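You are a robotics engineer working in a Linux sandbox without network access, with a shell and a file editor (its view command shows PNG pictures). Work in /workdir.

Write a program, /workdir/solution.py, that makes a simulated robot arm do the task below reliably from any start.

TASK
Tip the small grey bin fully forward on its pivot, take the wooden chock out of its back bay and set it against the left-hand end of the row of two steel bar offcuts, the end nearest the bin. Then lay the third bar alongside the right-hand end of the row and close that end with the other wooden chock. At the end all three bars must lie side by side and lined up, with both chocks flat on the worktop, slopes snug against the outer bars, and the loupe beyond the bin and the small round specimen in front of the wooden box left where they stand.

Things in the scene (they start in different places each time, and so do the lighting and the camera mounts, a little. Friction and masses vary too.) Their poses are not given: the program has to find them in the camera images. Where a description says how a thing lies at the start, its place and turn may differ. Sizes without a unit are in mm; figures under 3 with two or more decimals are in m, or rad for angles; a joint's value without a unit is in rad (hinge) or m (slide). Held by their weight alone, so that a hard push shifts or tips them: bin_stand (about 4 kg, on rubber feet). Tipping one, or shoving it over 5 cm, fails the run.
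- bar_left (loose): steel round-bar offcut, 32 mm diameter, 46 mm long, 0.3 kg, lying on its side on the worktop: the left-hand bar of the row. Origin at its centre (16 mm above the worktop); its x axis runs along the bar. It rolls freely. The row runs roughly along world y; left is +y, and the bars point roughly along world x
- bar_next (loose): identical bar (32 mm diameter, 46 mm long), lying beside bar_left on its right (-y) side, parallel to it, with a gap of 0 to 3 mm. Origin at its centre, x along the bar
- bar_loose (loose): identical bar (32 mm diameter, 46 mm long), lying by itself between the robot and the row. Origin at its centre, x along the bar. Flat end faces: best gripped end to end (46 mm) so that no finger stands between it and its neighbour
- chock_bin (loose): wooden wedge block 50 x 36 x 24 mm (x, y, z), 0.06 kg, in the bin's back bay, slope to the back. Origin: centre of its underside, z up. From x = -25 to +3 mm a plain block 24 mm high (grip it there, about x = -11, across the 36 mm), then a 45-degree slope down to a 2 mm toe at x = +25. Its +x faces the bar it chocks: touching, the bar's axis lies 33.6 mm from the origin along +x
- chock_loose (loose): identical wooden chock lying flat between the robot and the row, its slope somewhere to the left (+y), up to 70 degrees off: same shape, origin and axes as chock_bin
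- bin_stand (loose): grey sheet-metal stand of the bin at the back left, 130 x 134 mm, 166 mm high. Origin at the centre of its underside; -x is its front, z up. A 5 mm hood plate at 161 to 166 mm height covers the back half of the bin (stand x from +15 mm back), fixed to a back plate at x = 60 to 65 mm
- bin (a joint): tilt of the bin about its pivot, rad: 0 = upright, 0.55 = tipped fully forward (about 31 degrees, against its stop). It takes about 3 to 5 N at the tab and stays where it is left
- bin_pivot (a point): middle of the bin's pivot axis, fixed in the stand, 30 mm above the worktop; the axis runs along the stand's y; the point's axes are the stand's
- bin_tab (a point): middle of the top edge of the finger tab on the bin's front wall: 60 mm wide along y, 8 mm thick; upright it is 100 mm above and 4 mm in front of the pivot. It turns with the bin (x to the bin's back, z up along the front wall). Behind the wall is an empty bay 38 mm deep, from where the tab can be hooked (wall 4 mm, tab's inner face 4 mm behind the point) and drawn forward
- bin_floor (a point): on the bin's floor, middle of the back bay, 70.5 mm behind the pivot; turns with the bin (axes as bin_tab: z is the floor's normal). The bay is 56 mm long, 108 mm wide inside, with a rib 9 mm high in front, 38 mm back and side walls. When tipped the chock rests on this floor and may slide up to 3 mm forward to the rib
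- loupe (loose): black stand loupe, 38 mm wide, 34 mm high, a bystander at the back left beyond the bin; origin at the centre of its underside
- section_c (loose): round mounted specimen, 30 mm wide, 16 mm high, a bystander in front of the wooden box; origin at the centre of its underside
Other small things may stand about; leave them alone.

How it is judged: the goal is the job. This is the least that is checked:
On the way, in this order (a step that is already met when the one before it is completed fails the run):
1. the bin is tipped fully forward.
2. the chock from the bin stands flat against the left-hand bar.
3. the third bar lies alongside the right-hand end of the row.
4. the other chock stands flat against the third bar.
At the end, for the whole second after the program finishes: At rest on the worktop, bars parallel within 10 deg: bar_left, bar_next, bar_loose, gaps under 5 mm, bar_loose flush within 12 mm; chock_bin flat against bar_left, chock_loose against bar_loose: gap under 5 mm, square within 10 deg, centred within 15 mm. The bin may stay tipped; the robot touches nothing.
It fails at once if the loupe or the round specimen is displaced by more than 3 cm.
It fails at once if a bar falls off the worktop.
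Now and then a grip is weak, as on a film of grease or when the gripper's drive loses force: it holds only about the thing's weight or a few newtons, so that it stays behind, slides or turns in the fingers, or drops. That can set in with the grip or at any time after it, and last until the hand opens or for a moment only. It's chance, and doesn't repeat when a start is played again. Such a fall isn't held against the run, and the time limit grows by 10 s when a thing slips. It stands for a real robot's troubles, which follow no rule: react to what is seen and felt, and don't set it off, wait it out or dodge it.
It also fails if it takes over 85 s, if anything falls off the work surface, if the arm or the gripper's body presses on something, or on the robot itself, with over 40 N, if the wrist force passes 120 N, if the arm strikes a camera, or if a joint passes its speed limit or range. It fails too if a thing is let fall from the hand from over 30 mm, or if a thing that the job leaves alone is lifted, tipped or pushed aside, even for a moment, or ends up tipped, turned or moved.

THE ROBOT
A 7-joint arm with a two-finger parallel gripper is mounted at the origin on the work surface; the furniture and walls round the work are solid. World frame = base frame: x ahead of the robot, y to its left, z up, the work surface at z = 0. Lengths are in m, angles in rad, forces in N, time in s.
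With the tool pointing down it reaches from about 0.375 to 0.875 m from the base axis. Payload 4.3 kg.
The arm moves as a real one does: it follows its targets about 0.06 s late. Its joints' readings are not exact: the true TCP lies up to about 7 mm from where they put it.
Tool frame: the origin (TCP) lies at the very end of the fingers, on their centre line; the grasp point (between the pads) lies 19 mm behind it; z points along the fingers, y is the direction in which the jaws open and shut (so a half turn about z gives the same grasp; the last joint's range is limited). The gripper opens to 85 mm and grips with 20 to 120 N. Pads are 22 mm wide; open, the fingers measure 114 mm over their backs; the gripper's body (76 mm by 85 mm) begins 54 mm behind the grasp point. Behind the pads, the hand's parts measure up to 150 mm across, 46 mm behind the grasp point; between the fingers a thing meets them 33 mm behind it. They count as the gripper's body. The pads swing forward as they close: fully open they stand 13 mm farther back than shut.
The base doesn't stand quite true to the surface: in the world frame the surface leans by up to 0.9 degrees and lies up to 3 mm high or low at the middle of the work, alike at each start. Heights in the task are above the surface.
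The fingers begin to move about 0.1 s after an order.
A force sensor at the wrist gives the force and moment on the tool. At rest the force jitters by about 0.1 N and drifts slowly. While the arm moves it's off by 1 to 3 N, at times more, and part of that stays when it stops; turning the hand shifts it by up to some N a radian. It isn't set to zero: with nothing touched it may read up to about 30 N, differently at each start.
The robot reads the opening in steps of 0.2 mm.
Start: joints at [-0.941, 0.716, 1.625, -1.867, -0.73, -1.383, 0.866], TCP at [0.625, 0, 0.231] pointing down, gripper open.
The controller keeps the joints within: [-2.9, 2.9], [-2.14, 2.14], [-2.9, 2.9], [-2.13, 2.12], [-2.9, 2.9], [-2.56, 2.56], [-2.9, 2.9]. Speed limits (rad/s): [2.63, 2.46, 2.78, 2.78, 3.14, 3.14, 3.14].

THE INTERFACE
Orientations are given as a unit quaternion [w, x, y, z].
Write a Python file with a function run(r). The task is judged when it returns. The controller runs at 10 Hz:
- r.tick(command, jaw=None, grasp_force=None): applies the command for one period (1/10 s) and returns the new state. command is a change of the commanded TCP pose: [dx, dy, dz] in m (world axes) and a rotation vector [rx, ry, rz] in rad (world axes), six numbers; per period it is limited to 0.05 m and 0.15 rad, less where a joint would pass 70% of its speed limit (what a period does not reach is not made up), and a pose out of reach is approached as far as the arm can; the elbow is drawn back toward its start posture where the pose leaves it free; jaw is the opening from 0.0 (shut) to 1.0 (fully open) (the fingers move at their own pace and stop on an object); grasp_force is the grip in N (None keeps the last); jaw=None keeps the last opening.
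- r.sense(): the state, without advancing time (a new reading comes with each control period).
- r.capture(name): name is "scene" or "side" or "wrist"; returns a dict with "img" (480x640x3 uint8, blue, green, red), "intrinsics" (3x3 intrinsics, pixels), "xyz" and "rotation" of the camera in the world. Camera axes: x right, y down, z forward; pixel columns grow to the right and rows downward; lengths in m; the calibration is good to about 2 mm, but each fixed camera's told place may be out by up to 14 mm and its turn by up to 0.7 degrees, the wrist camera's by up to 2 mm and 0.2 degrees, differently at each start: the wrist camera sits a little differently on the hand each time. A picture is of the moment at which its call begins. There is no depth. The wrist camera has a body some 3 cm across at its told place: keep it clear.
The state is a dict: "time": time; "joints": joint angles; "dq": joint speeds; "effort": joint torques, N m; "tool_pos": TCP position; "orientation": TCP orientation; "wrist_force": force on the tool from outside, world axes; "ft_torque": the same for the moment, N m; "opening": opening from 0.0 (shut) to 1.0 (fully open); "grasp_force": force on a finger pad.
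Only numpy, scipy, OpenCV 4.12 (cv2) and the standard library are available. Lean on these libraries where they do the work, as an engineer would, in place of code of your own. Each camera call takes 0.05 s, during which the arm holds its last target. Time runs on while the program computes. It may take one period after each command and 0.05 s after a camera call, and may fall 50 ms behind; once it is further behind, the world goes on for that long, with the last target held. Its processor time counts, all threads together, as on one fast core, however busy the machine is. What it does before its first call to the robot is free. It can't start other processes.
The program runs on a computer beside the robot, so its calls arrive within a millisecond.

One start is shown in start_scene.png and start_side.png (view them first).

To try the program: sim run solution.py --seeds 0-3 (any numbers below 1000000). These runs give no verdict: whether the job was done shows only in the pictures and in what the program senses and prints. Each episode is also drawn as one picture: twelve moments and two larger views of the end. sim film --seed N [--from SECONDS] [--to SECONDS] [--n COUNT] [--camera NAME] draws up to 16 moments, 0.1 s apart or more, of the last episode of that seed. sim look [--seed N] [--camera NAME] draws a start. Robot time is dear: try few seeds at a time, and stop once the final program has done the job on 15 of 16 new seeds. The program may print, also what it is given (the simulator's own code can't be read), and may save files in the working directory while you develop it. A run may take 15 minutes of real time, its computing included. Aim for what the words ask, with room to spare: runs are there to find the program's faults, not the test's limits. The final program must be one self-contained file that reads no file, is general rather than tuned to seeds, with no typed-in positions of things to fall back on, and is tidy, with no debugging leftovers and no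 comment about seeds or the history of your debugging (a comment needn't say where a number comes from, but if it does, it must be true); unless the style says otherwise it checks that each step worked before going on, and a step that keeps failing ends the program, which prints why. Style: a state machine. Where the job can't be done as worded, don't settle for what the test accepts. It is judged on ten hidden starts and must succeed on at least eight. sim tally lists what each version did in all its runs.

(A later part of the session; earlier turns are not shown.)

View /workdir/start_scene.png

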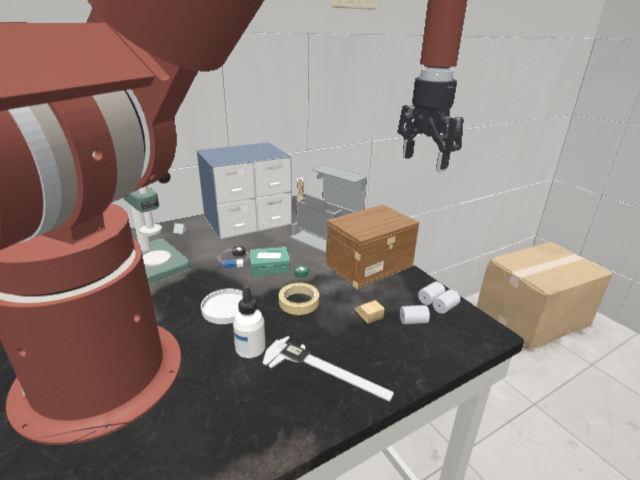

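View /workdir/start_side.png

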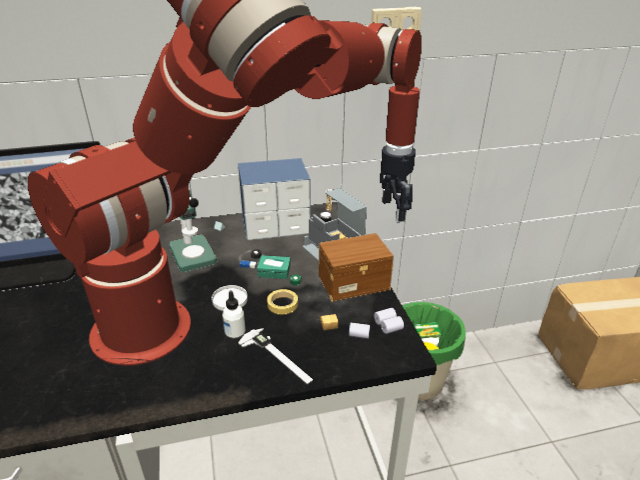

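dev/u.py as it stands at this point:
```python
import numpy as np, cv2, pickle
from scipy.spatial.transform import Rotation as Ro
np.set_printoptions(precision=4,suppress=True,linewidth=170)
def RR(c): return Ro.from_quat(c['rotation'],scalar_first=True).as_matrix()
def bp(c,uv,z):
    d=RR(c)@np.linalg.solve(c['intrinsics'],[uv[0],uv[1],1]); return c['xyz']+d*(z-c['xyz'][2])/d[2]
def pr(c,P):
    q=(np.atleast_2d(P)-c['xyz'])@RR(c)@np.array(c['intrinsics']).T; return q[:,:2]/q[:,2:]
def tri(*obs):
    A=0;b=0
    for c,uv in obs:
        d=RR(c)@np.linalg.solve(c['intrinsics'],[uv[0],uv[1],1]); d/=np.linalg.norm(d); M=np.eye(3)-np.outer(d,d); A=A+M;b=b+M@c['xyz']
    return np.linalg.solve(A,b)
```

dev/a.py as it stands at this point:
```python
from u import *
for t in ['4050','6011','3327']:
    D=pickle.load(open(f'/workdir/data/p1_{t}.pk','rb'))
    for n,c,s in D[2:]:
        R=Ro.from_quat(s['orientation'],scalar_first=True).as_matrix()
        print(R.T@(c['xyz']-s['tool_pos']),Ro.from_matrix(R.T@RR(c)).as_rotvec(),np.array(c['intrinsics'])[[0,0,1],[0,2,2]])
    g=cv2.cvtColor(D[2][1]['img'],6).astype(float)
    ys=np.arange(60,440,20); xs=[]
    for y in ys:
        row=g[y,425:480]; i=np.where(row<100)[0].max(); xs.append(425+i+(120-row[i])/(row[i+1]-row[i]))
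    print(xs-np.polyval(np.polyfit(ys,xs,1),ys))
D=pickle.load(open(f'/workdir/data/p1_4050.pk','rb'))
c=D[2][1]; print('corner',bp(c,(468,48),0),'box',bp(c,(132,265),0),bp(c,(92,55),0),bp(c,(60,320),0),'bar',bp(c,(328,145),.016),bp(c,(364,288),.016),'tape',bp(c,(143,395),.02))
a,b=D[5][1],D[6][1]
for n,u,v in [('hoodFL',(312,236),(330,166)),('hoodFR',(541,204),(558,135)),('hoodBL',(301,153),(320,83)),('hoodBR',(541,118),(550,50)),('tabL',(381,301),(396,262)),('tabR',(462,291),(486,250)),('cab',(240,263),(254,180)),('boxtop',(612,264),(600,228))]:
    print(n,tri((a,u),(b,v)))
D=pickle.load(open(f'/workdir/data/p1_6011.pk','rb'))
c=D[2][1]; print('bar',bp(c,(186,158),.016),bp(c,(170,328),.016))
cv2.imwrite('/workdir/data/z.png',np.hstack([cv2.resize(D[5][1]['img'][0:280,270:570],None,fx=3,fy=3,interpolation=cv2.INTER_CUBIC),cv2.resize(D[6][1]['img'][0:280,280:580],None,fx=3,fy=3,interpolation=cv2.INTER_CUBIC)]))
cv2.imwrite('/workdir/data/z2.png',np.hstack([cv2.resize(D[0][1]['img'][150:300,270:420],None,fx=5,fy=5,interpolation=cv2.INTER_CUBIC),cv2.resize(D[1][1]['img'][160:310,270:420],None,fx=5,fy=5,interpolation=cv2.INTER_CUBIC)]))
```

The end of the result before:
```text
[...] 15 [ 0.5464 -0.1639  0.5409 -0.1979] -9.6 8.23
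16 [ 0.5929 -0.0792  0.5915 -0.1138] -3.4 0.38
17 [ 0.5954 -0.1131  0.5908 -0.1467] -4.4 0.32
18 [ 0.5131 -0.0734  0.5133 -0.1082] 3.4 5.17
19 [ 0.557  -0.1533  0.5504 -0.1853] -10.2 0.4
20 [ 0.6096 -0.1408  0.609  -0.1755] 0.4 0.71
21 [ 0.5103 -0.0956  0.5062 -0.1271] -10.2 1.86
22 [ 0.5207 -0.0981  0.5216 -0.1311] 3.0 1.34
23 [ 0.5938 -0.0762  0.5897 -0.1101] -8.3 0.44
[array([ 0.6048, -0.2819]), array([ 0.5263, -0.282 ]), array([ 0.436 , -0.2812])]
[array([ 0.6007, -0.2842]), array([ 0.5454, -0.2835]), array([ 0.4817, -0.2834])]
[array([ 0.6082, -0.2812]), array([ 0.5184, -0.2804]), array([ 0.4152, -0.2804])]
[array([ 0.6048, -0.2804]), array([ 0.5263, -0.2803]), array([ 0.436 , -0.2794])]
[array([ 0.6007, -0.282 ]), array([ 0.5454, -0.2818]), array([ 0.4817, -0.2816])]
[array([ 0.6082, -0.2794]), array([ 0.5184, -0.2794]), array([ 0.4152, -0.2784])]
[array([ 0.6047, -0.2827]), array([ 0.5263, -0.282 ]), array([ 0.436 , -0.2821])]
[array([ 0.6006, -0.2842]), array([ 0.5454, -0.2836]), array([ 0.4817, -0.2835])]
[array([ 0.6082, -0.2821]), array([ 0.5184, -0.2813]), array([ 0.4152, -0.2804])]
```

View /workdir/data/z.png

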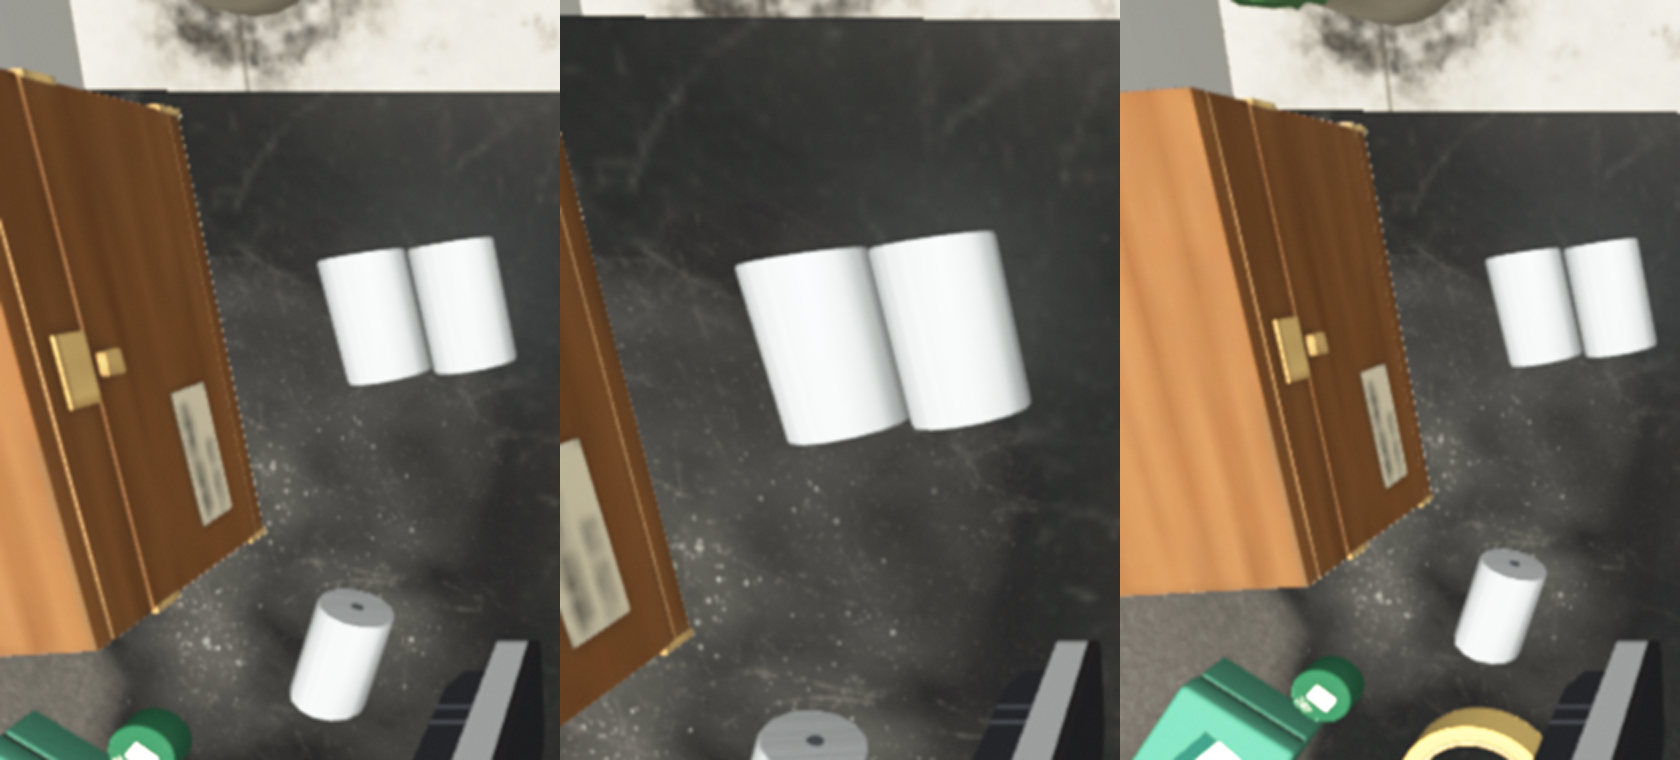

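```bash
cd /workdir/dev; cat > c.py <<'E'
from u import *
out=[]
for s in range(24):
    im=cv2.imread(f'/workdir/data/looks/w{s}.png')[170:].astype('f4')+1
    b,g,r=cv2.split(cv2.GaussianBlur(im,(0,0),.8))
    warm=(r-b)/r
    v=np.clip(((g-b)/np.maximum(r-b,1)-.3)/.6,0,1)
    o=cv2.applyColorMap((v*255).astype('u1'),cv2.COLORMAP_JET); o[(warm<.2)|(r-b<22)]=0
    out.append(cv2.resize(o,None,fx=.7,fy=.7,interpolation=cv2.INTER_AREA))
cv2.imwrite('/workdir/data/z.png',np.vstack([np.hstack(out[k:k+4]) for k in range(0,24,4)]))
E
python3 c.py
```

View /workdir/data/z.png

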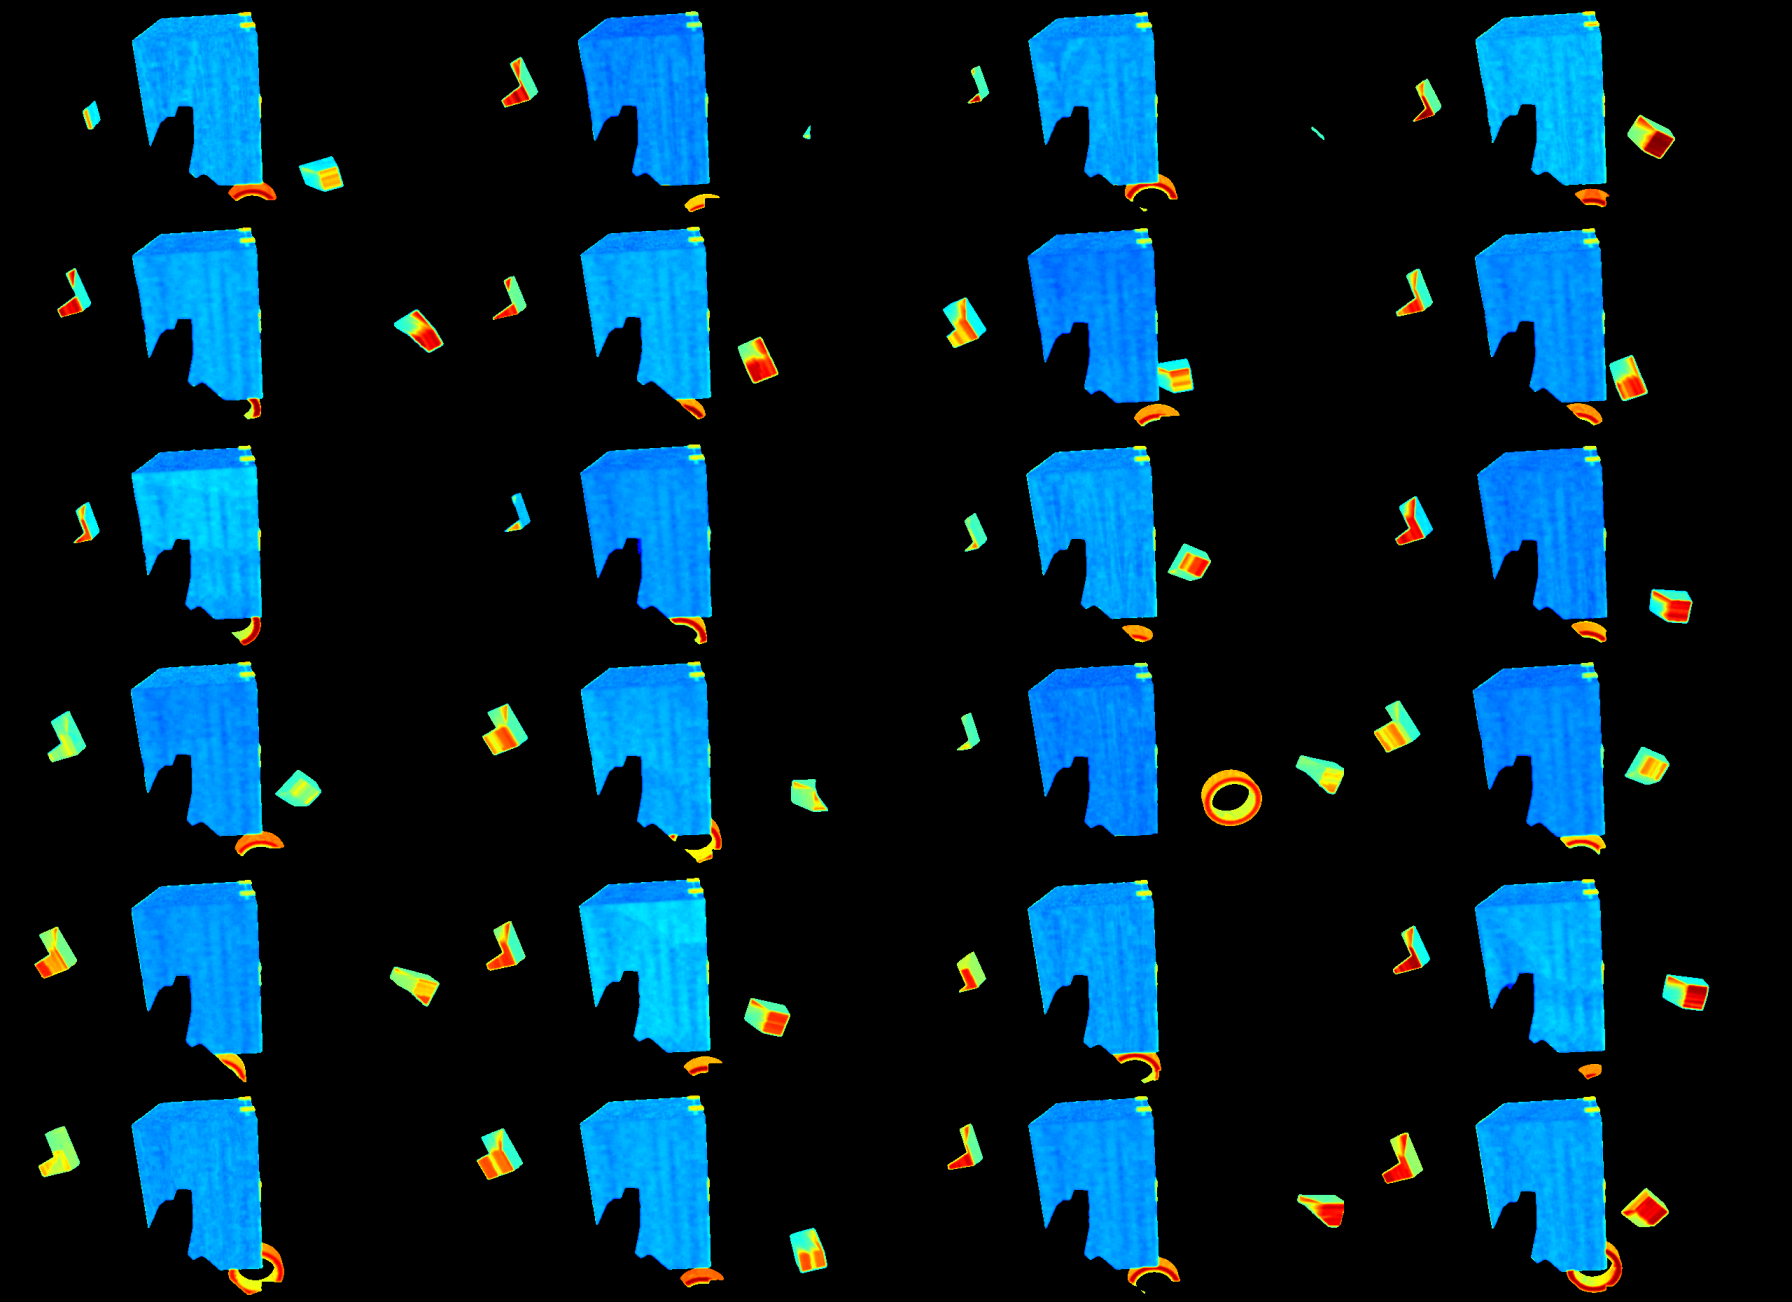

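```bash
cd /workdir/dev; cat > part1.py <<'E'
"""Tip the bin, then close a row of three round bars between two wooden chocks.

Everything is located with the wrist camera, by fitting the outlines of the known shapes.
The job itself is a state machine (class Job). Poses are 4x4 matrices, in m and rad.
"""
import cv2
import numpy as np
from scipy.ndimage import map_coordinates, uniform_filter1d
from scipy.optimize import least_squares
from scipy.spatial import cKDTree
from scipy.spatial.transform import Rotation

cv2.setNumThreads(1)

# ---------------------------------------------------------------- geometry


def pose(x=0.0, y=0.0, z=0.0, yaw=0.0, pitch=0.0, roll=0.0):
    T = np.eye(4)
    T[:3, :3] = Rotation.from_euler("ZYX", [yaw, pitch, roll]).as_matrix()
    T[:3, 3] = x, y, z
    return T


def from_quat(xyz, quat):
    T = pose(*xyz)
    T[:3, :3] = Rotation.from_quat(quat, scalar_first=True).as_matrix()
    return T


def apply(T, points):
    return np.asarray(points) @ T[:3, :3].T + T[:3, 3]


def heading(T):
    return np.arctan2(T[1, 0], T[0, 0])


def wrap(angle, period=2 * np.pi):
    return (angle + period / 2) % period - period / 2


def corners(xs, ys, zs):
    return np.array([[x, y, z] for x in xs for y in ys for z in zs])


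inv = np.linalg.inv

BAR_R, BAR_LENGTH = 0.016, 0.046
BAR = np.array([[x, BAR_R * np.cos(a), BAR_R * np.sin(a)]
                for x in (-BAR_LENGTH / 2, BAR_LENGTH / 2)
                for a in np.linspace(0, 2 * np.pi, 24, endpoint=False)])
CHOCK_WIDTH, CHOCK_REACH = 0.036, 0.0336
CHOCK = np.array([[x, y, z] for y in (-CHOCK_WIDTH / 2, CHOCK_WIDTH / 2)
                  for x, z in ((-0.025, 0), (0.025, 0), (0.025, 0.002),
                               (0.003, 0.024), (-0.025, 0.024))])
HOOD_Z = 0.165
HOOD = corners((0.015, 0.065), (-0.067, 0.067), (HOOD_Z,))
JAW_SPAN = 0.085
FLIP = pose(roll=np.pi)     # tool frame <-> "hand" frame, whose z points up the wrist


def hand_parts(gap):
    """Boxes round the pads, the linkage and the body, in the hand frame."""
    half = gap / 2
    tip = 0.013 * (gap / JAW_SPAN) ** 2
    parts = [corners((-0.038, 0.038), (-0.043, 0.043), (0.073, 0.135))]
    for side in (-1, 1):
        parts.append(corners((-0.011, 0.011), (side * half, side * (half + 0.009)), (tip, tip + 0.038)))
        parts.append(np.vstack([
            corners((-0.014, 0.014), (side * (half + 0.005), side * (half + 0.015)), (tip + 0.02,)),
            corners((-0.020, 0.020), (side * half, side * (half + 0.020)), (tip + 0.04,))]))
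        parts.append(np.vstack([
            corners((-0.020, 0.020), (side * half, side * (half + 0.020)), (tip + 0.04,)),
            corners((-0.020, 0.020), (side * 0.01, side * (0.06 + half / 3)), (0.08,))]))
    return parts


# ---------------------------------------------------------------- vision


def grow(mask, pixels):
    return cv2.dilate(mask.astype(np.uint8), np.ones((2 * pixels + 1,) * 2, np.uint8)) > 0


def outline_distance(projected, pixels):
    """Signed distance of pixels from the convex hull of the projected points (inside < 0)."""
    hull = projected[cv2.convexHull(projected.astype(np.float32), returnPoints=False)[:, 0]]
    edge = np.roll(hull, -1, 0) - hull
    normal = np.c_[edge[:, 1], -edge[:, 0]] / (np.hypot(*edge.T)[:, None] + 1e-9)
    return (pixels @ normal.T - (normal * hull).sum(1)).max(1)


class View:
    """One wrist picture, with the masks of steel, chock wood and box wood."""

    def __init__(self, shot, hand, gap):
        self.K = np.asarray(shot["intrinsics"])
        self.camera = from_quat(shot["xyz"], shot["rotation"])
        self.eye = self.camera[:3, 3]
        self.matrix = self.K @ inv(self.camera)[:3]
        self.hand = hand
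        self.img = cv2.GaussianBlur(shot["img"].astype(np.float32), (0, 0), 0.7)
        self.hidden = grow(self.draw([apply(hand, part) for part in hand_parts(gap)[1:]]), 5)
        self.hidden[:3] = self.hidden[-3:] = self.hidden[:, :3] = self.hidden[:, -3:] = True
        blue, green, red = cv2.split(self.img + 1)
        warm = (red - blue > 0.2 * red) & (red - blue > 22) & (red > green - 5)
        self.wood = warm & (green > 0.72 * red) & (green > 85) & ~self.hidden
        self.box = warm & (green <= 0.72 * red) & ~self.hidden
        darkest = np.minimum(np.minimum(blue, green), red)
        brightest = np.maximum(np.maximum(blue, green), red)
        self.steel = (darkest > 105) & (darkest > 0.82 * brightest) & ~self.hidden

    def project(self, points):
        q = points @ self.matrix[:, :3].T + self.matrix[:, 3]
        return q[:, :2] / np.maximum(q[:, 2:], 0.005)

    def onto(self, pixels, z):
        """Where the rays through the pixels meet the level z."""
        rays = np.c_[pixels, np.ones(len(pixels))] @ inv(self.K).T @ self.camera[:3, :3].T
        return self.eye + rays * (z - self.eye[2]) / rays[:, 2:]

    def draw(self, solids):
        mask = np.zeros(self.img.shape[:2], np.uint8)
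        for points in solids:
            cv2.fillConvexPoly(mask, cv2.convexHull(self.project(points).round().astype(np.int32)), 1)
        return mask > 0

    def snap(self, pixels, normals, reach):
        """Move pixels along their normals onto the sharpest colour step."""
        steps = np.arange(-reach - 1, reach + 1.01, 0.5)
        line = (pixels[:, None] + normals[:, None] * steps[:, None]).astype(np.float32)
        colours = cv2.remap(self.img, line, None, cv2.INTER_LINEAR, borderMode=cv2.BORDER_REPLICATE)
        slope = np.linalg.norm(colours[:, 2:] - colours[:, :-2], axis=2)
        rows, peak = np.arange(len(pixels)), slope[:, 1:-1].argmax(1) + 1
        before, at, after = (slope[rows, peak + k] for k in (-1, 0, 1))
        shift = np.clip((after - before) / (2 * np.maximum(2 * at - before - after, 1e-3)), -1, 1)
        return pixels + normals * (steps[peak + 1] + 0.5 * shift)[:, None]

    def blobs(self, mask, least_area=250):
        """(outline pixels not against the hand, filled mask) of each patch of a mask."""
        mask = cv2.morphologyEx(mask.astype(np.uint8), cv2.MORPH_OPEN, np.ones((4, 4), np.uint8), anchor=(2, 2))
        blocked = grow(self.hidden, 3)
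        for contour in cv2.findContours(mask, cv2.RETR_EXTERNAL, cv2.CHAIN_APPROX_NONE)[0]:
            if cv2.contourArea(contour) < least_area:
                continue
            filled = cv2.drawContours(np.zeros_like(mask), [contour], 0, 1, -1) > 0
            ring = contour[:, 0]
            along = (np.roll(ring, -3, 0) - np.roll(ring, 3, 0)).astype(float)
            normals = np.c_[-along[:, 1], along[:, 0]] / (np.hypot(*along.T)[:, None] + 1e-9)
            keep = np.flatnonzero(~blocked[ring[:, 1], ring[:, 0]])
            keep = keep[::max(1, len(keep) // 110)]
            if len(keep) >= 20:
                yield self.snap(ring[keep].astype(float), normals[keep], 2), filled

    def fit(self, outline, solids, start, spread, rounds=25):
        """Fit the parameters of solids(p) to an outline; spread is how far each is expected to stray.

        Returns the parameters and the share of the outline that the fit explains.
        """
        start, spread = np.asarray(start, float), np.asarray(spread, float)

        def misfit(p):
            return np.min([outline_distance(self.project(s), outline) for s in solids(p)], axis=0)

        def residuals(u, scale):
            d = misfit(start + u * spread)
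            return np.r_[np.sign(d) * scale * np.sqrt(np.log1p((d / scale) ** 2)), u]

        u = np.zeros(len(start))
        for scale in (6.0, 0.8):
            u = least_squares(residuals, u, args=(scale,), max_nfev=rounds, ftol=2e-3, xtol=1e-4).x
        p = start + u * spread
        return p, np.mean(np.abs(misfit(p)) < 1.3)

    def overlap(self, filled, solids):
        """Intersection over union of a patch and the visible part of the solids."""
        model = self.draw(solids) & ~self.hidden
        return (model & filled).sum() / max((model | filled).sum(), 1)


def find_bars(view, level):
    """Poses of the lying bars in the picture, singly or side by side."""
    found = []
    for outline, filled in view.blobs(view.steel):
        flat = view.onto(outline, level + BAR_R)[:, :2].astype(np.float32)
        centre, sides, angle = cv2.minAreaRect(flat * 1000)
        if not (25 < min(sides) < 75 and 40 < max(sides) < 125):
            continue
        best = (0.0, [])
        for yaw, across in ((np.radians(angle), sides[1]), (np.radians(angle + 90), sides[0])):
            for count in {max(1, int(across / 33 + k)) for k in (0.1, 0.5)}:
                frame = pose(centre[0] / 1000, centre[1] / 1000, level + BAR_R, wrap(yaw, np.pi))

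                def poses(p):
                    return [frame @ pose(x, y, p[0], p[1] + turn) for x, y, turn in p[2:].reshape(-1, 3)]

                start = [0, 0] + [v for i in range(count) for v in (0, 0.033 * (i - (count - 1) / 2), 0)]
                p, share = view.fit(outline, lambda p: [apply(T, BAR) for T in poses(p)], start,
                                    [0.003, 0.3] + [0.01, 0.01, 0.03] * count)
                score = share * view.overlap(filled, [apply(T, BAR) for T in poses(p)])
                if score > best[0] and abs(p[0]) < 0.012:
                    best = (score, poses(p))
        print('   bars', round(best[0],2), [np.r_[T[:3,3],heading(T)] for T in best[1]])
        if best[0] > 0.6:
            found += best[1]
    return found


def find_chocks(view, level):
    found = []
    for outline, filled in view.blobs(view.wood):
        flat = view.onto(outline, level + 0.012)[:, :2].astype(np.float32)
        centre, sides, angle = cv2.minAreaRect(flat * 1000)
        if not (22 < min(sides) < 60 and 34 < max(sides) < 75):
            continue
        best = (0.0, None)
        for k in range(8):
            p, share = view.fit(outline, lambda p: [apply(pose(*p), CHOCK)],
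                 [centre[0]/1000, centre[1]/1000, level, np.radians(angle+45*k)], [.01,.01,.003,.5])
            score = share * view.overlap(filled, [apply(pose(*p), CHOCK)])
            print('      ',p,round(score,2))
            if score > best[0]: best=(score,pose(*p))
        print('   chock', round(best[0],2), np.r_[best[1][:3,3],heading(best[1])])
        if best[0] > .6: found.append(best[1])
    return found


def find_stand(view):
    """Pose of the bin's stand from the rectangle of its hood, or None."""
    size, mm = 260, 0.001
    middle = view.onto(np.array([[340.0, 190.0]]), HOOD_Z)[0]
    offsets = (np.arange(size) - size / 2) * mm
    half_x, half_y = 25, 67
    best = (0.0, None)
    for yaw in np.radians(np.arange(-30, 46, 3)):
        frame = pose(*middle, yaw)
        plane = np.c_[frame[:, 1] * mm, frame[:, 0] * mm, frame @ [offsets[0], offsets[0], 0, 1]]
        top = cv2.warpPerspective(view.img, view.matrix @ plane, (size, size),
                                  flags=cv2.INTER_LINEAR | cv2.WARP_INVERSE_MAP, borderMode=cv2.BORDER_REPLICATE)
        grey = cv2.cvtColor(top, cv2.COLOR_BGR2GRAY)
        step_x = np.minimum(np.abs(cv2.Sobel(grey, -1, 0, 1)), 80)
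        step_y = np.minimum(np.abs(cv2.Sobel(grey, -1, 1, 0)), 80)
        long_edge = cv2.blur(cv2.dilate(step_x, np.ones((3, 1))), (2 * half_y, 1))
        short_edge = cv2.blur(cv2.dilate(step_y, np.ones((1, 5))), (1, 2 * half_x))
        inside = cv2.blur(step_x + step_y, (2 * half_y - 12, 2 * half_x - 12))
        score = (np.roll(long_edge, half_x, 0) + np.roll(long_edge, -half_x, 0)
                 + np.roll(short_edge, half_y, 1) + np.roll(short_edge, -half_y, 1) - 4 * inside)
        score = score[half_x:-half_x, half_y:-half_y]
        i, j = np.unravel_index(score.argmax(), score.shape)
        if score[i, j] > best[0]:
            best = (score[i, j], frame @ pose(offsets[i + half_x] - 0.04, offsets[j + half_y], -HOOD_Z))
    if best[1] is None:
        return None
    stand, share = best[1], 0.0
    for reach in (7, 3):
        ring = view.project(apply(stand, HOOD[[0, 1, 3, 2]]))
        along = np.roll(ring, -1, 0) - ring
        pixels = np.vstack([a + np.linspace(0.06, 0.94, 25)[:, None] * d for a, d in zip(ring, along)])
        normals = np.repeat(np.c_[-along[:, 1], along[:, 0]] / np.hypot(*along.T)[:, None], 25, 0)
        p, share = view.fit(view.snap(pixels, normals, reach), lambda p: [apply(stand @ pose(*p), HOOD)],
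                            np.zeros(4), [0.01, 0.01, 0.005, 0.1])
        stand = stand @ pose(*p)
    print('   stand',best[0],share,stand[:3,3],heading(stand))
    return stand if share > 0.6 else None
E
sed -i 's/np.ones((4, 4), np.uint8), anchor=(2, 2))/np.ones((5, 5), np.uint8))/' part1.py
cat > d.py <<'E'
from u import *
from part1 import *
import time
O=[]
for t in ['4050','6011','3327']:
    D=pickle.load(open(f'/workdir/data/p1_{t}.pk','rb'))
    row=[]
    for i in (2,3,4,5):
        n,c,s=D[i]; t0=time.time(); v=View(c,from_quat(s['tool_pos'],s['orientation'])@FLIP,.085); t1=time.time(); print(t,i)
        S=[]
        if i<5:
            S+=[apply(T,BAR) for T in find_bars(v,0)]; t2=time.time()
            S+=[apply(T,CHOCK) for T in find_chocks(v,0)]
        else: S+=[apply(find_stand(v),HOOD)]; t2=time.time()
        print('time',t1-t0,t2-t1,time.time()-t2)
        im=c['img'].copy()
        for m,col in((v.hidden,(255,0,0)),(v.box,(0,255,255)),(v.draw(S),(0,0,255))): cv2.drawContours(im,cv2.findContours(m.astype('u1'),1,1)[0],-1,col)
        if i!=4: row.append(im)
    O.append(np.hstack(row))
cv2.imwrite('/workdir/data/z.png',np.vstack(O))
E
python3 d.py
```

View /workdir/data/z.png

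```text
4050 2
   bars 0.92 [array([ 0.4562, -0.2051,  0.0169, -0.2346])]
   bars 0.98 [array([ 0.5683, -0.2068,  0.0192, -0.1708]), array([ 0.5723, -0.1747,  0.0192, -0.1816])]
time 0.03374838829040527 0.6554977893829346 0.0054798126220703125
4050 3
   bars 0.98 [array([ 0.4566, -0.2062,  0.0173, -0.235 ])]
   bars 0.98 [array([ 0.5689, -0.2083,  0.0178, -0.1703]), array([ 0.573 , -0.1757,  0.0178, -0.1845])]
time 0.025801897048950195 0.5430049896240234 0.0020508766174316406
4050 4
   bars 0.1 [array([0.3692, 0.0865, 0.0107, 1.7617])]
   bars 0.13 [array([0.4061, 0.1337, 0.0113, 1.7066])]
   bars 0.92 [array([ 0.4567, -0.2042,  0.0166, -0.2351])]
   bars 0.97 [array([ 0.5689, -0.2061,  0.0195, -0.1712]), array([ 0.5729, -0.174 ,  0.0195, -0.1833])]
time 0.022437572479248047 0.7314176559448242 0.006077289581298828
4050 5
   stand 298.83444 0.88 [ 0.4992  0.2156 -0.0031] 0.14315962899961437
time 0.0161895751953125 0.2669541835784912 3.337860107421875e-06
6011 2
   bars 0.99 [array([ 0.4184, -0.039 ,  0.0133, -0.3794])]
   bars 0.98 [array([ 0.5669, -0.1021,  0.0169,  0.1487]), array([ 0.5629, -0.0691,  0.0169,  0.1519])]
       [ 0.4854 -0.172   0.014   1.2631] 0.22
       [ 0.4767 -0.1771 -0.0004  1.9434] 0.14
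       [ 0.4722 -0.1783 -0.0048  2.7506] 0.88
       [ 0.4748 -0.1821  0.0002  3.6246] 0.14
       [ 0.4758 -0.1801 -0.0064  4.5786] 0.17
       [ 0.4787 -0.1817 -0.0078  5.8835] 0.53
       [ 0.4787 -0.1817 -0.0077  5.8841] 0.53
       [ 0.4788 -0.1817 -0.0077  5.8846] 0.53
   chock 0.88 [ 0.4722 -0.1783 -0.0048  2.7506]
time 0.027430057525634766 0.6375248432159424 0.4926340579986572
6011 3
   bars 0.99 [array([ 0.5677, -0.1028,  0.0164,  0.1495]), array([ 0.5638, -0.0696,  0.0164,  0.1496])]
       [ 0.4879 -0.1696  0.0064  1.1809] 0.35
       [ 0.4794 -0.1798  0.002   1.7292] 0.2
       [ 0.4737 -0.1787 -0.0015  2.7466] 0.75
       [ 0.4801 -0.1877  0.006   4.3079] 0.5
       [ 0.4801 -0.1877  0.006   4.3089] 0.5
       [ 0.4804 -0.1826 -0.0094  5.8805] 0.38
       [ 0.4804 -0.1826 -0.0095  5.8809] 0.38
       [ 0.4804 -0.1826 -0.0095  5.8812] 0.38
   chock 0.75 [ 0.4737 -0.1787 -0.0015  2.7466]
time 0.02286839485168457 0.35398292541503906 0.6432027816772461
6011 4
   bars 0.34 [array([0.3291, 0.13  , 0.0152, 0.6515]), array([0.3241, 0.1366, 0.0152, 0.6474])]
   bars 0.23 [array([ 0.3896,  0.1336,  0.0189, -0.6875])]
   bars 0.97 [array([ 0.4193, -0.0383,  0.0133, -0.3819])]
   bars 0.98 [array([ 0.5676, -0.1015,  0.0178,  0.1507]), array([ 0.5636, -0.0686,  0.0178,  0.1526])]
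       [ 0.4821 -0.173   0.0082  1.3252] 0.18
       [ 0.4734 -0.1775 -0.0037  2.7441] 0.96
       [ 0.4734 -0.1775 -0.0037  2.7443] 0.96
       [ 0.4734 -0.1775 -0.0037  2.7454] 0.96
       [ 0.477  -0.179  -0.004   4.6146] 0.19
       [ 0.4803 -0.1805 -0.0035  5.8731] 0.56
       [ 0.4803 -0.1805 -0.0035  5.8738] 0.56
       [ 0.4803 -0.1805 -0.0035  5.874 ] 0.56
   chock 0.96 [ 0.4734 -0.1775 -0.0037  2.7441]
time 0.024077177047729492 1.313194990158081 0.43126559257507324
6011 5
   stand 294.97144 0.82 [ 0.5376  0.2149 -0.0046] 0.3079027488075952
time 0.021451950073242188 0.2847757339477539 3.0994415283203125e-06
3327 2
   bars 0.73 [array([ 0.4572, -0.0573,  0.0117, -0.4864])]
   bars 0.96 [array([ 0.5478, -0.1826,  0.0103, -0.1721])]
   bars 0.9 [array([ 0.5524, -0.1486,  0.0092, -0.1601])]
       [ 0.4418 -0.2365  0.0012  0.6666] 0.06
       [ 0.4414 -0.2291 -0.0061  2.235 ] 0.31
       [ 0.4414 -0.2291 -0.006   2.2352] 0.31
       [ 0.4414 -0.2291 -0.006   2.2354] 0.31
       [ 0.4368 -0.2315 -0.0011  3.8069] 0.16
       [ 0.4433 -0.233  -0.0082  5.3694] 0.18
       [ 0.4433 -0.233  -0.0082  5.3698] 0.18
       [ 0.4433 -0.233  -0.0083  5.3703] 0.18
   chock 0.31 [ 0.4414 -0.2291 -0.0061  2.235 ]
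time 0.018381118774414062 0.8793556690216064 0.41643452644348145
3327 3
   bars 0.9 [array([ 0.4583, -0.0583,  0.014 , -0.48  ])]
   bars 0.8 [array([ 0.5488, -0.1834,  0.0134, -0.1743])]
   bars 0.79 [array([ 0.5537, -0.1496,  0.0135, -0.1601])]
       [ 0.4544 -0.2251  0.0006  0.7639] 0.07
       [ 0.4395 -0.2302 -0.0066  2.2236] 0.35
       [ 0.4395 -0.2302 -0.0066  2.2239] 0.35
       [ 0.4395 -0.2302 -0.0066  2.2242] 0.35
       [ 0.4396 -0.2346 -0.0003  3.8847] 0.14
       [ 0.4448 -0.2356 -0.0024  4.4837] 0.08
       [ 0.4445 -0.2353 -0.0052  5.3715] 0.16
       [ 0.4445 -0.2353 -0.0052  5.372 ] 0.16
   chock 0.35 [ 0.4395 -0.2302 -0.0066  2.2236]
time 0.019244909286499023 0.7774600982666016 0.4214656352996826
3327 4
   bars 0.15 [array([0.3181, 0.1444, 0.0092, 1.4679])]
   bars 0.52 [array([ 0.3752,  0.1468,  0.0151, -0.3895])]
   bars 0.74 [array([ 0.4579, -0.0564,  0.0109, -0.4901])]
   bars 0.96 [array([ 0.5486, -0.182 ,  0.0106, -0.1741])]
   bars 0.82 [array([ 0.5535, -0.1484,  0.0119, -0.1501])]
       [ 0.442  -0.2353  0.0007  0.6658] 0.07
       [ 0.443  -0.2282 -0.0047  2.2329] 0.31
       [ 0.4431 -0.2282 -0.0046  2.2344] 0.31
       [ 0.4431 -0.2282 -0.0046  2.2347] 0.31
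       [ 0.4379 -0.2302  0.0003  3.8101] 0.17
       [ 0.4451 -0.2315 -0.0059  5.3672] 0.19
       [ 0.4451 -0.2315 -0.0059  5.3678] 0.19
       [ 0.4451 -0.2315 -0.0059  5.3683] 0.19
   chock 0.31 [ 0.443  -0.2282 -0.0047  2.2329]
time 0.015974044799804688 1.223114013671875 0.37586331367492676
3327 5
   stand 294.80896 0.84 [ 0.536   0.2139 -0.004 ] 0.18867914471739386
time 0.017934799194335938 0.28971362113952637 3.5762786865234375e-06
```

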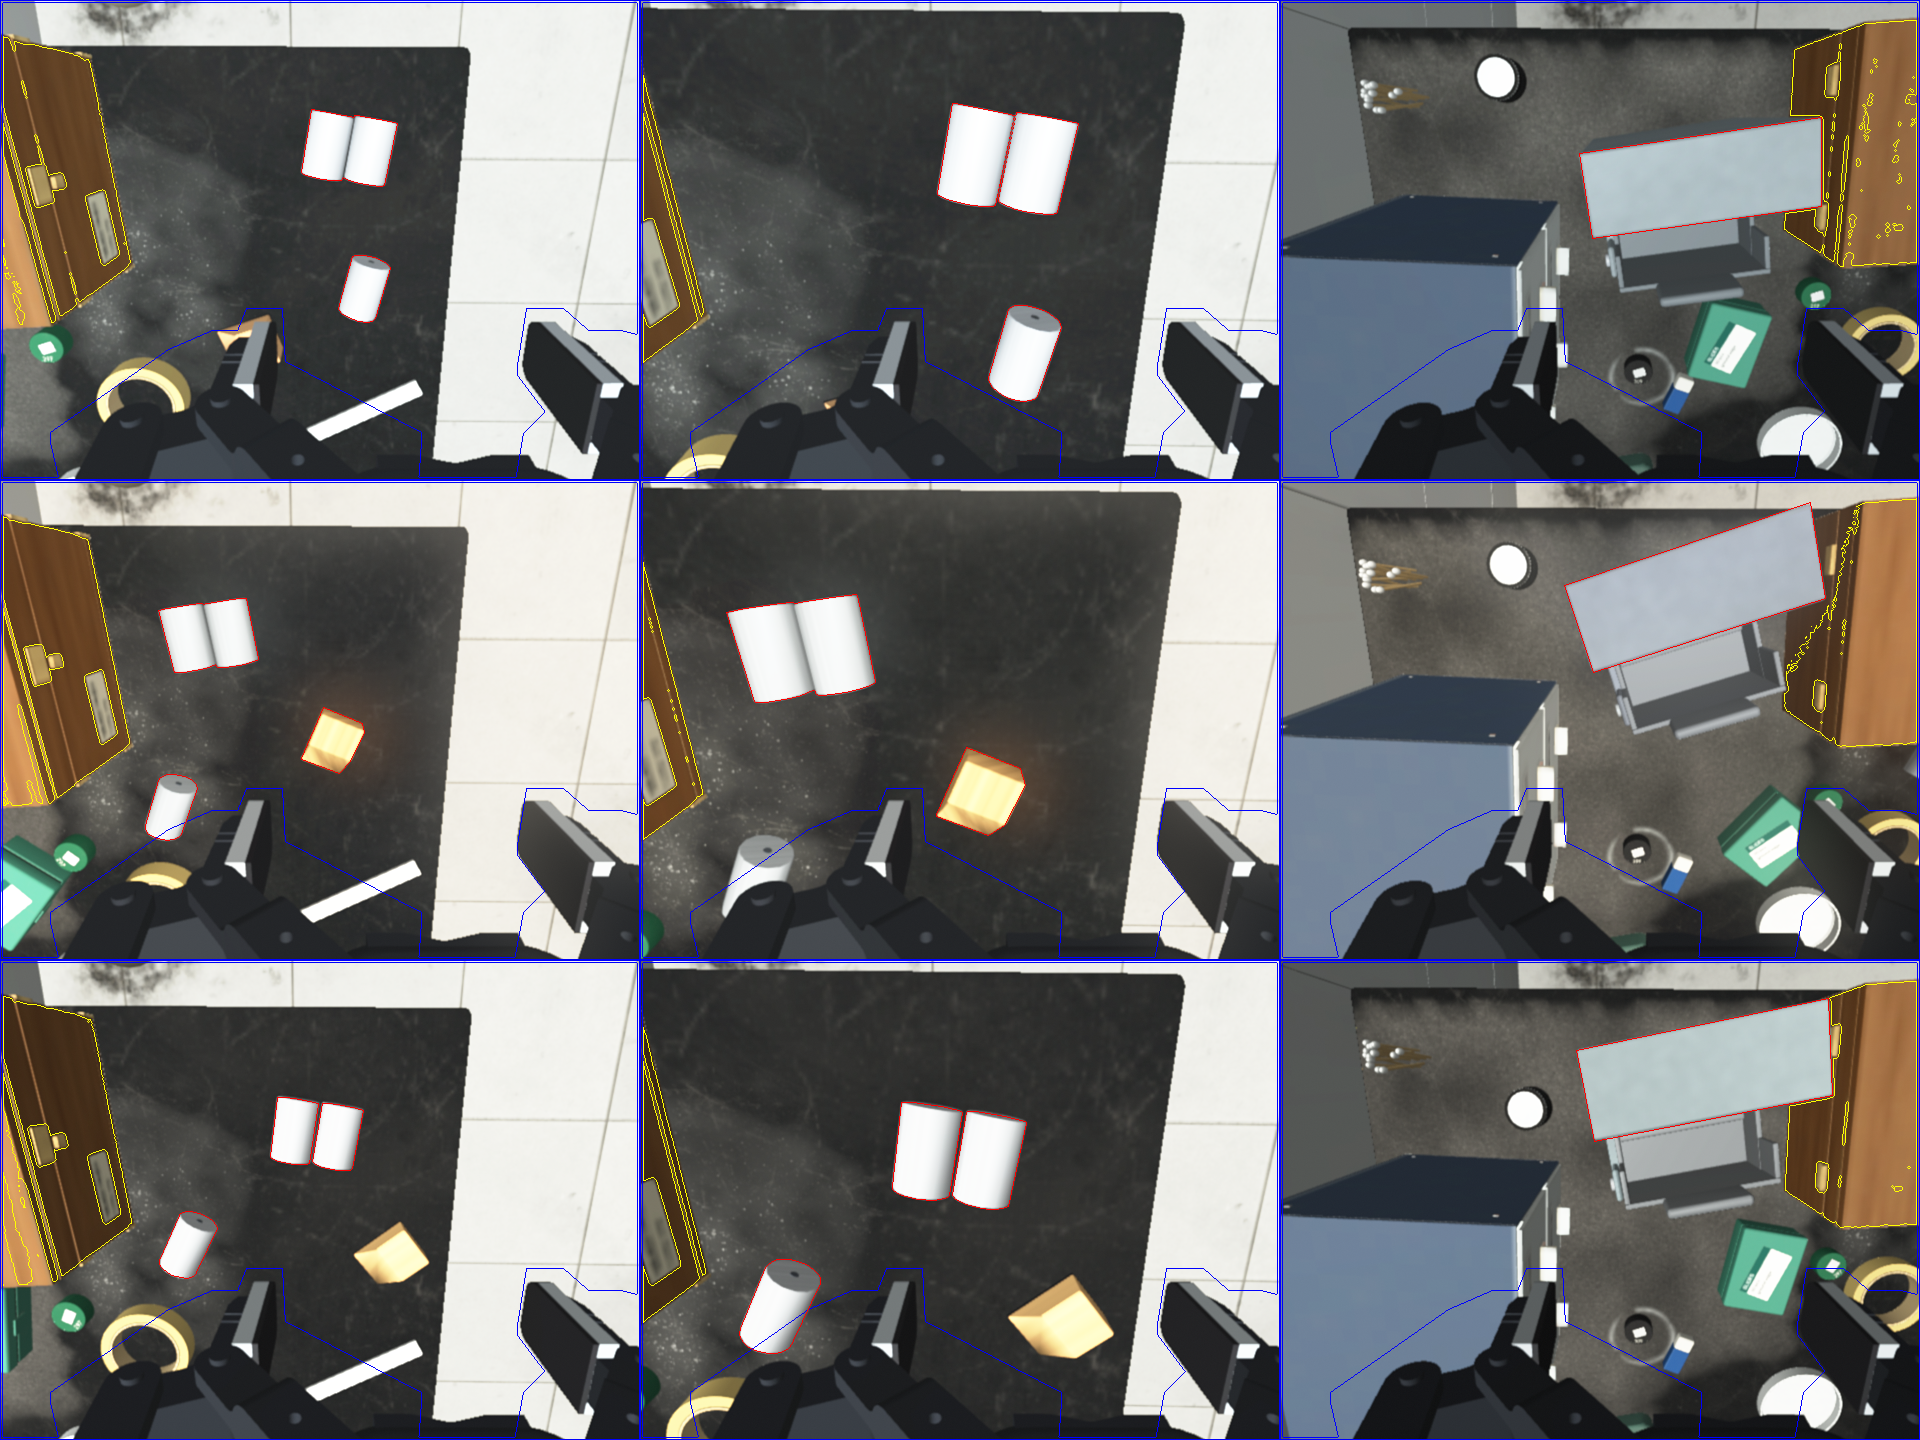

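```bash
cd /workdir/dev; cat > e.py <<'E'
from u import *
from part1 import *
O=[]
for t,p,(x,y) in [('3327',[0.4395,-0.2302,-0.0066,2.2236],(355,295)),('6011',[0.4737,-0.1787,-0.0015,2.7466],(275,250))]:
    n,c,s=pickle.load(open(f'/workdir/data/p1_{t}.pk','rb'))[3]
    v=View(c,from_quat(s['tool_pos'],s['orientation'])@FLIP,.085)
    im=cv2.resize(c['img'][y:y+130,x:x+130],None,fx=6,fy=6,interpolation=cv2.INTER_CUBIC)
    for q in v.project(apply(pose(*p),CHOCK)): cv2.circle(im,tuple(((q-(x,y)+.5)*6).astype(int)),4,(0,0,255),-1)
    for o,f in v.blobs(v.wood):
        for q in o: cv2.circle(im,tuple(((q-(x,y)+.5)*6).astype(int)),2,(0,255,0),-1)
    O.append(im)
cv2.imwrite('/workdir/data/z.png',np.hstack(O))
E
python3 e.py
```

View /workdir/data/z.png

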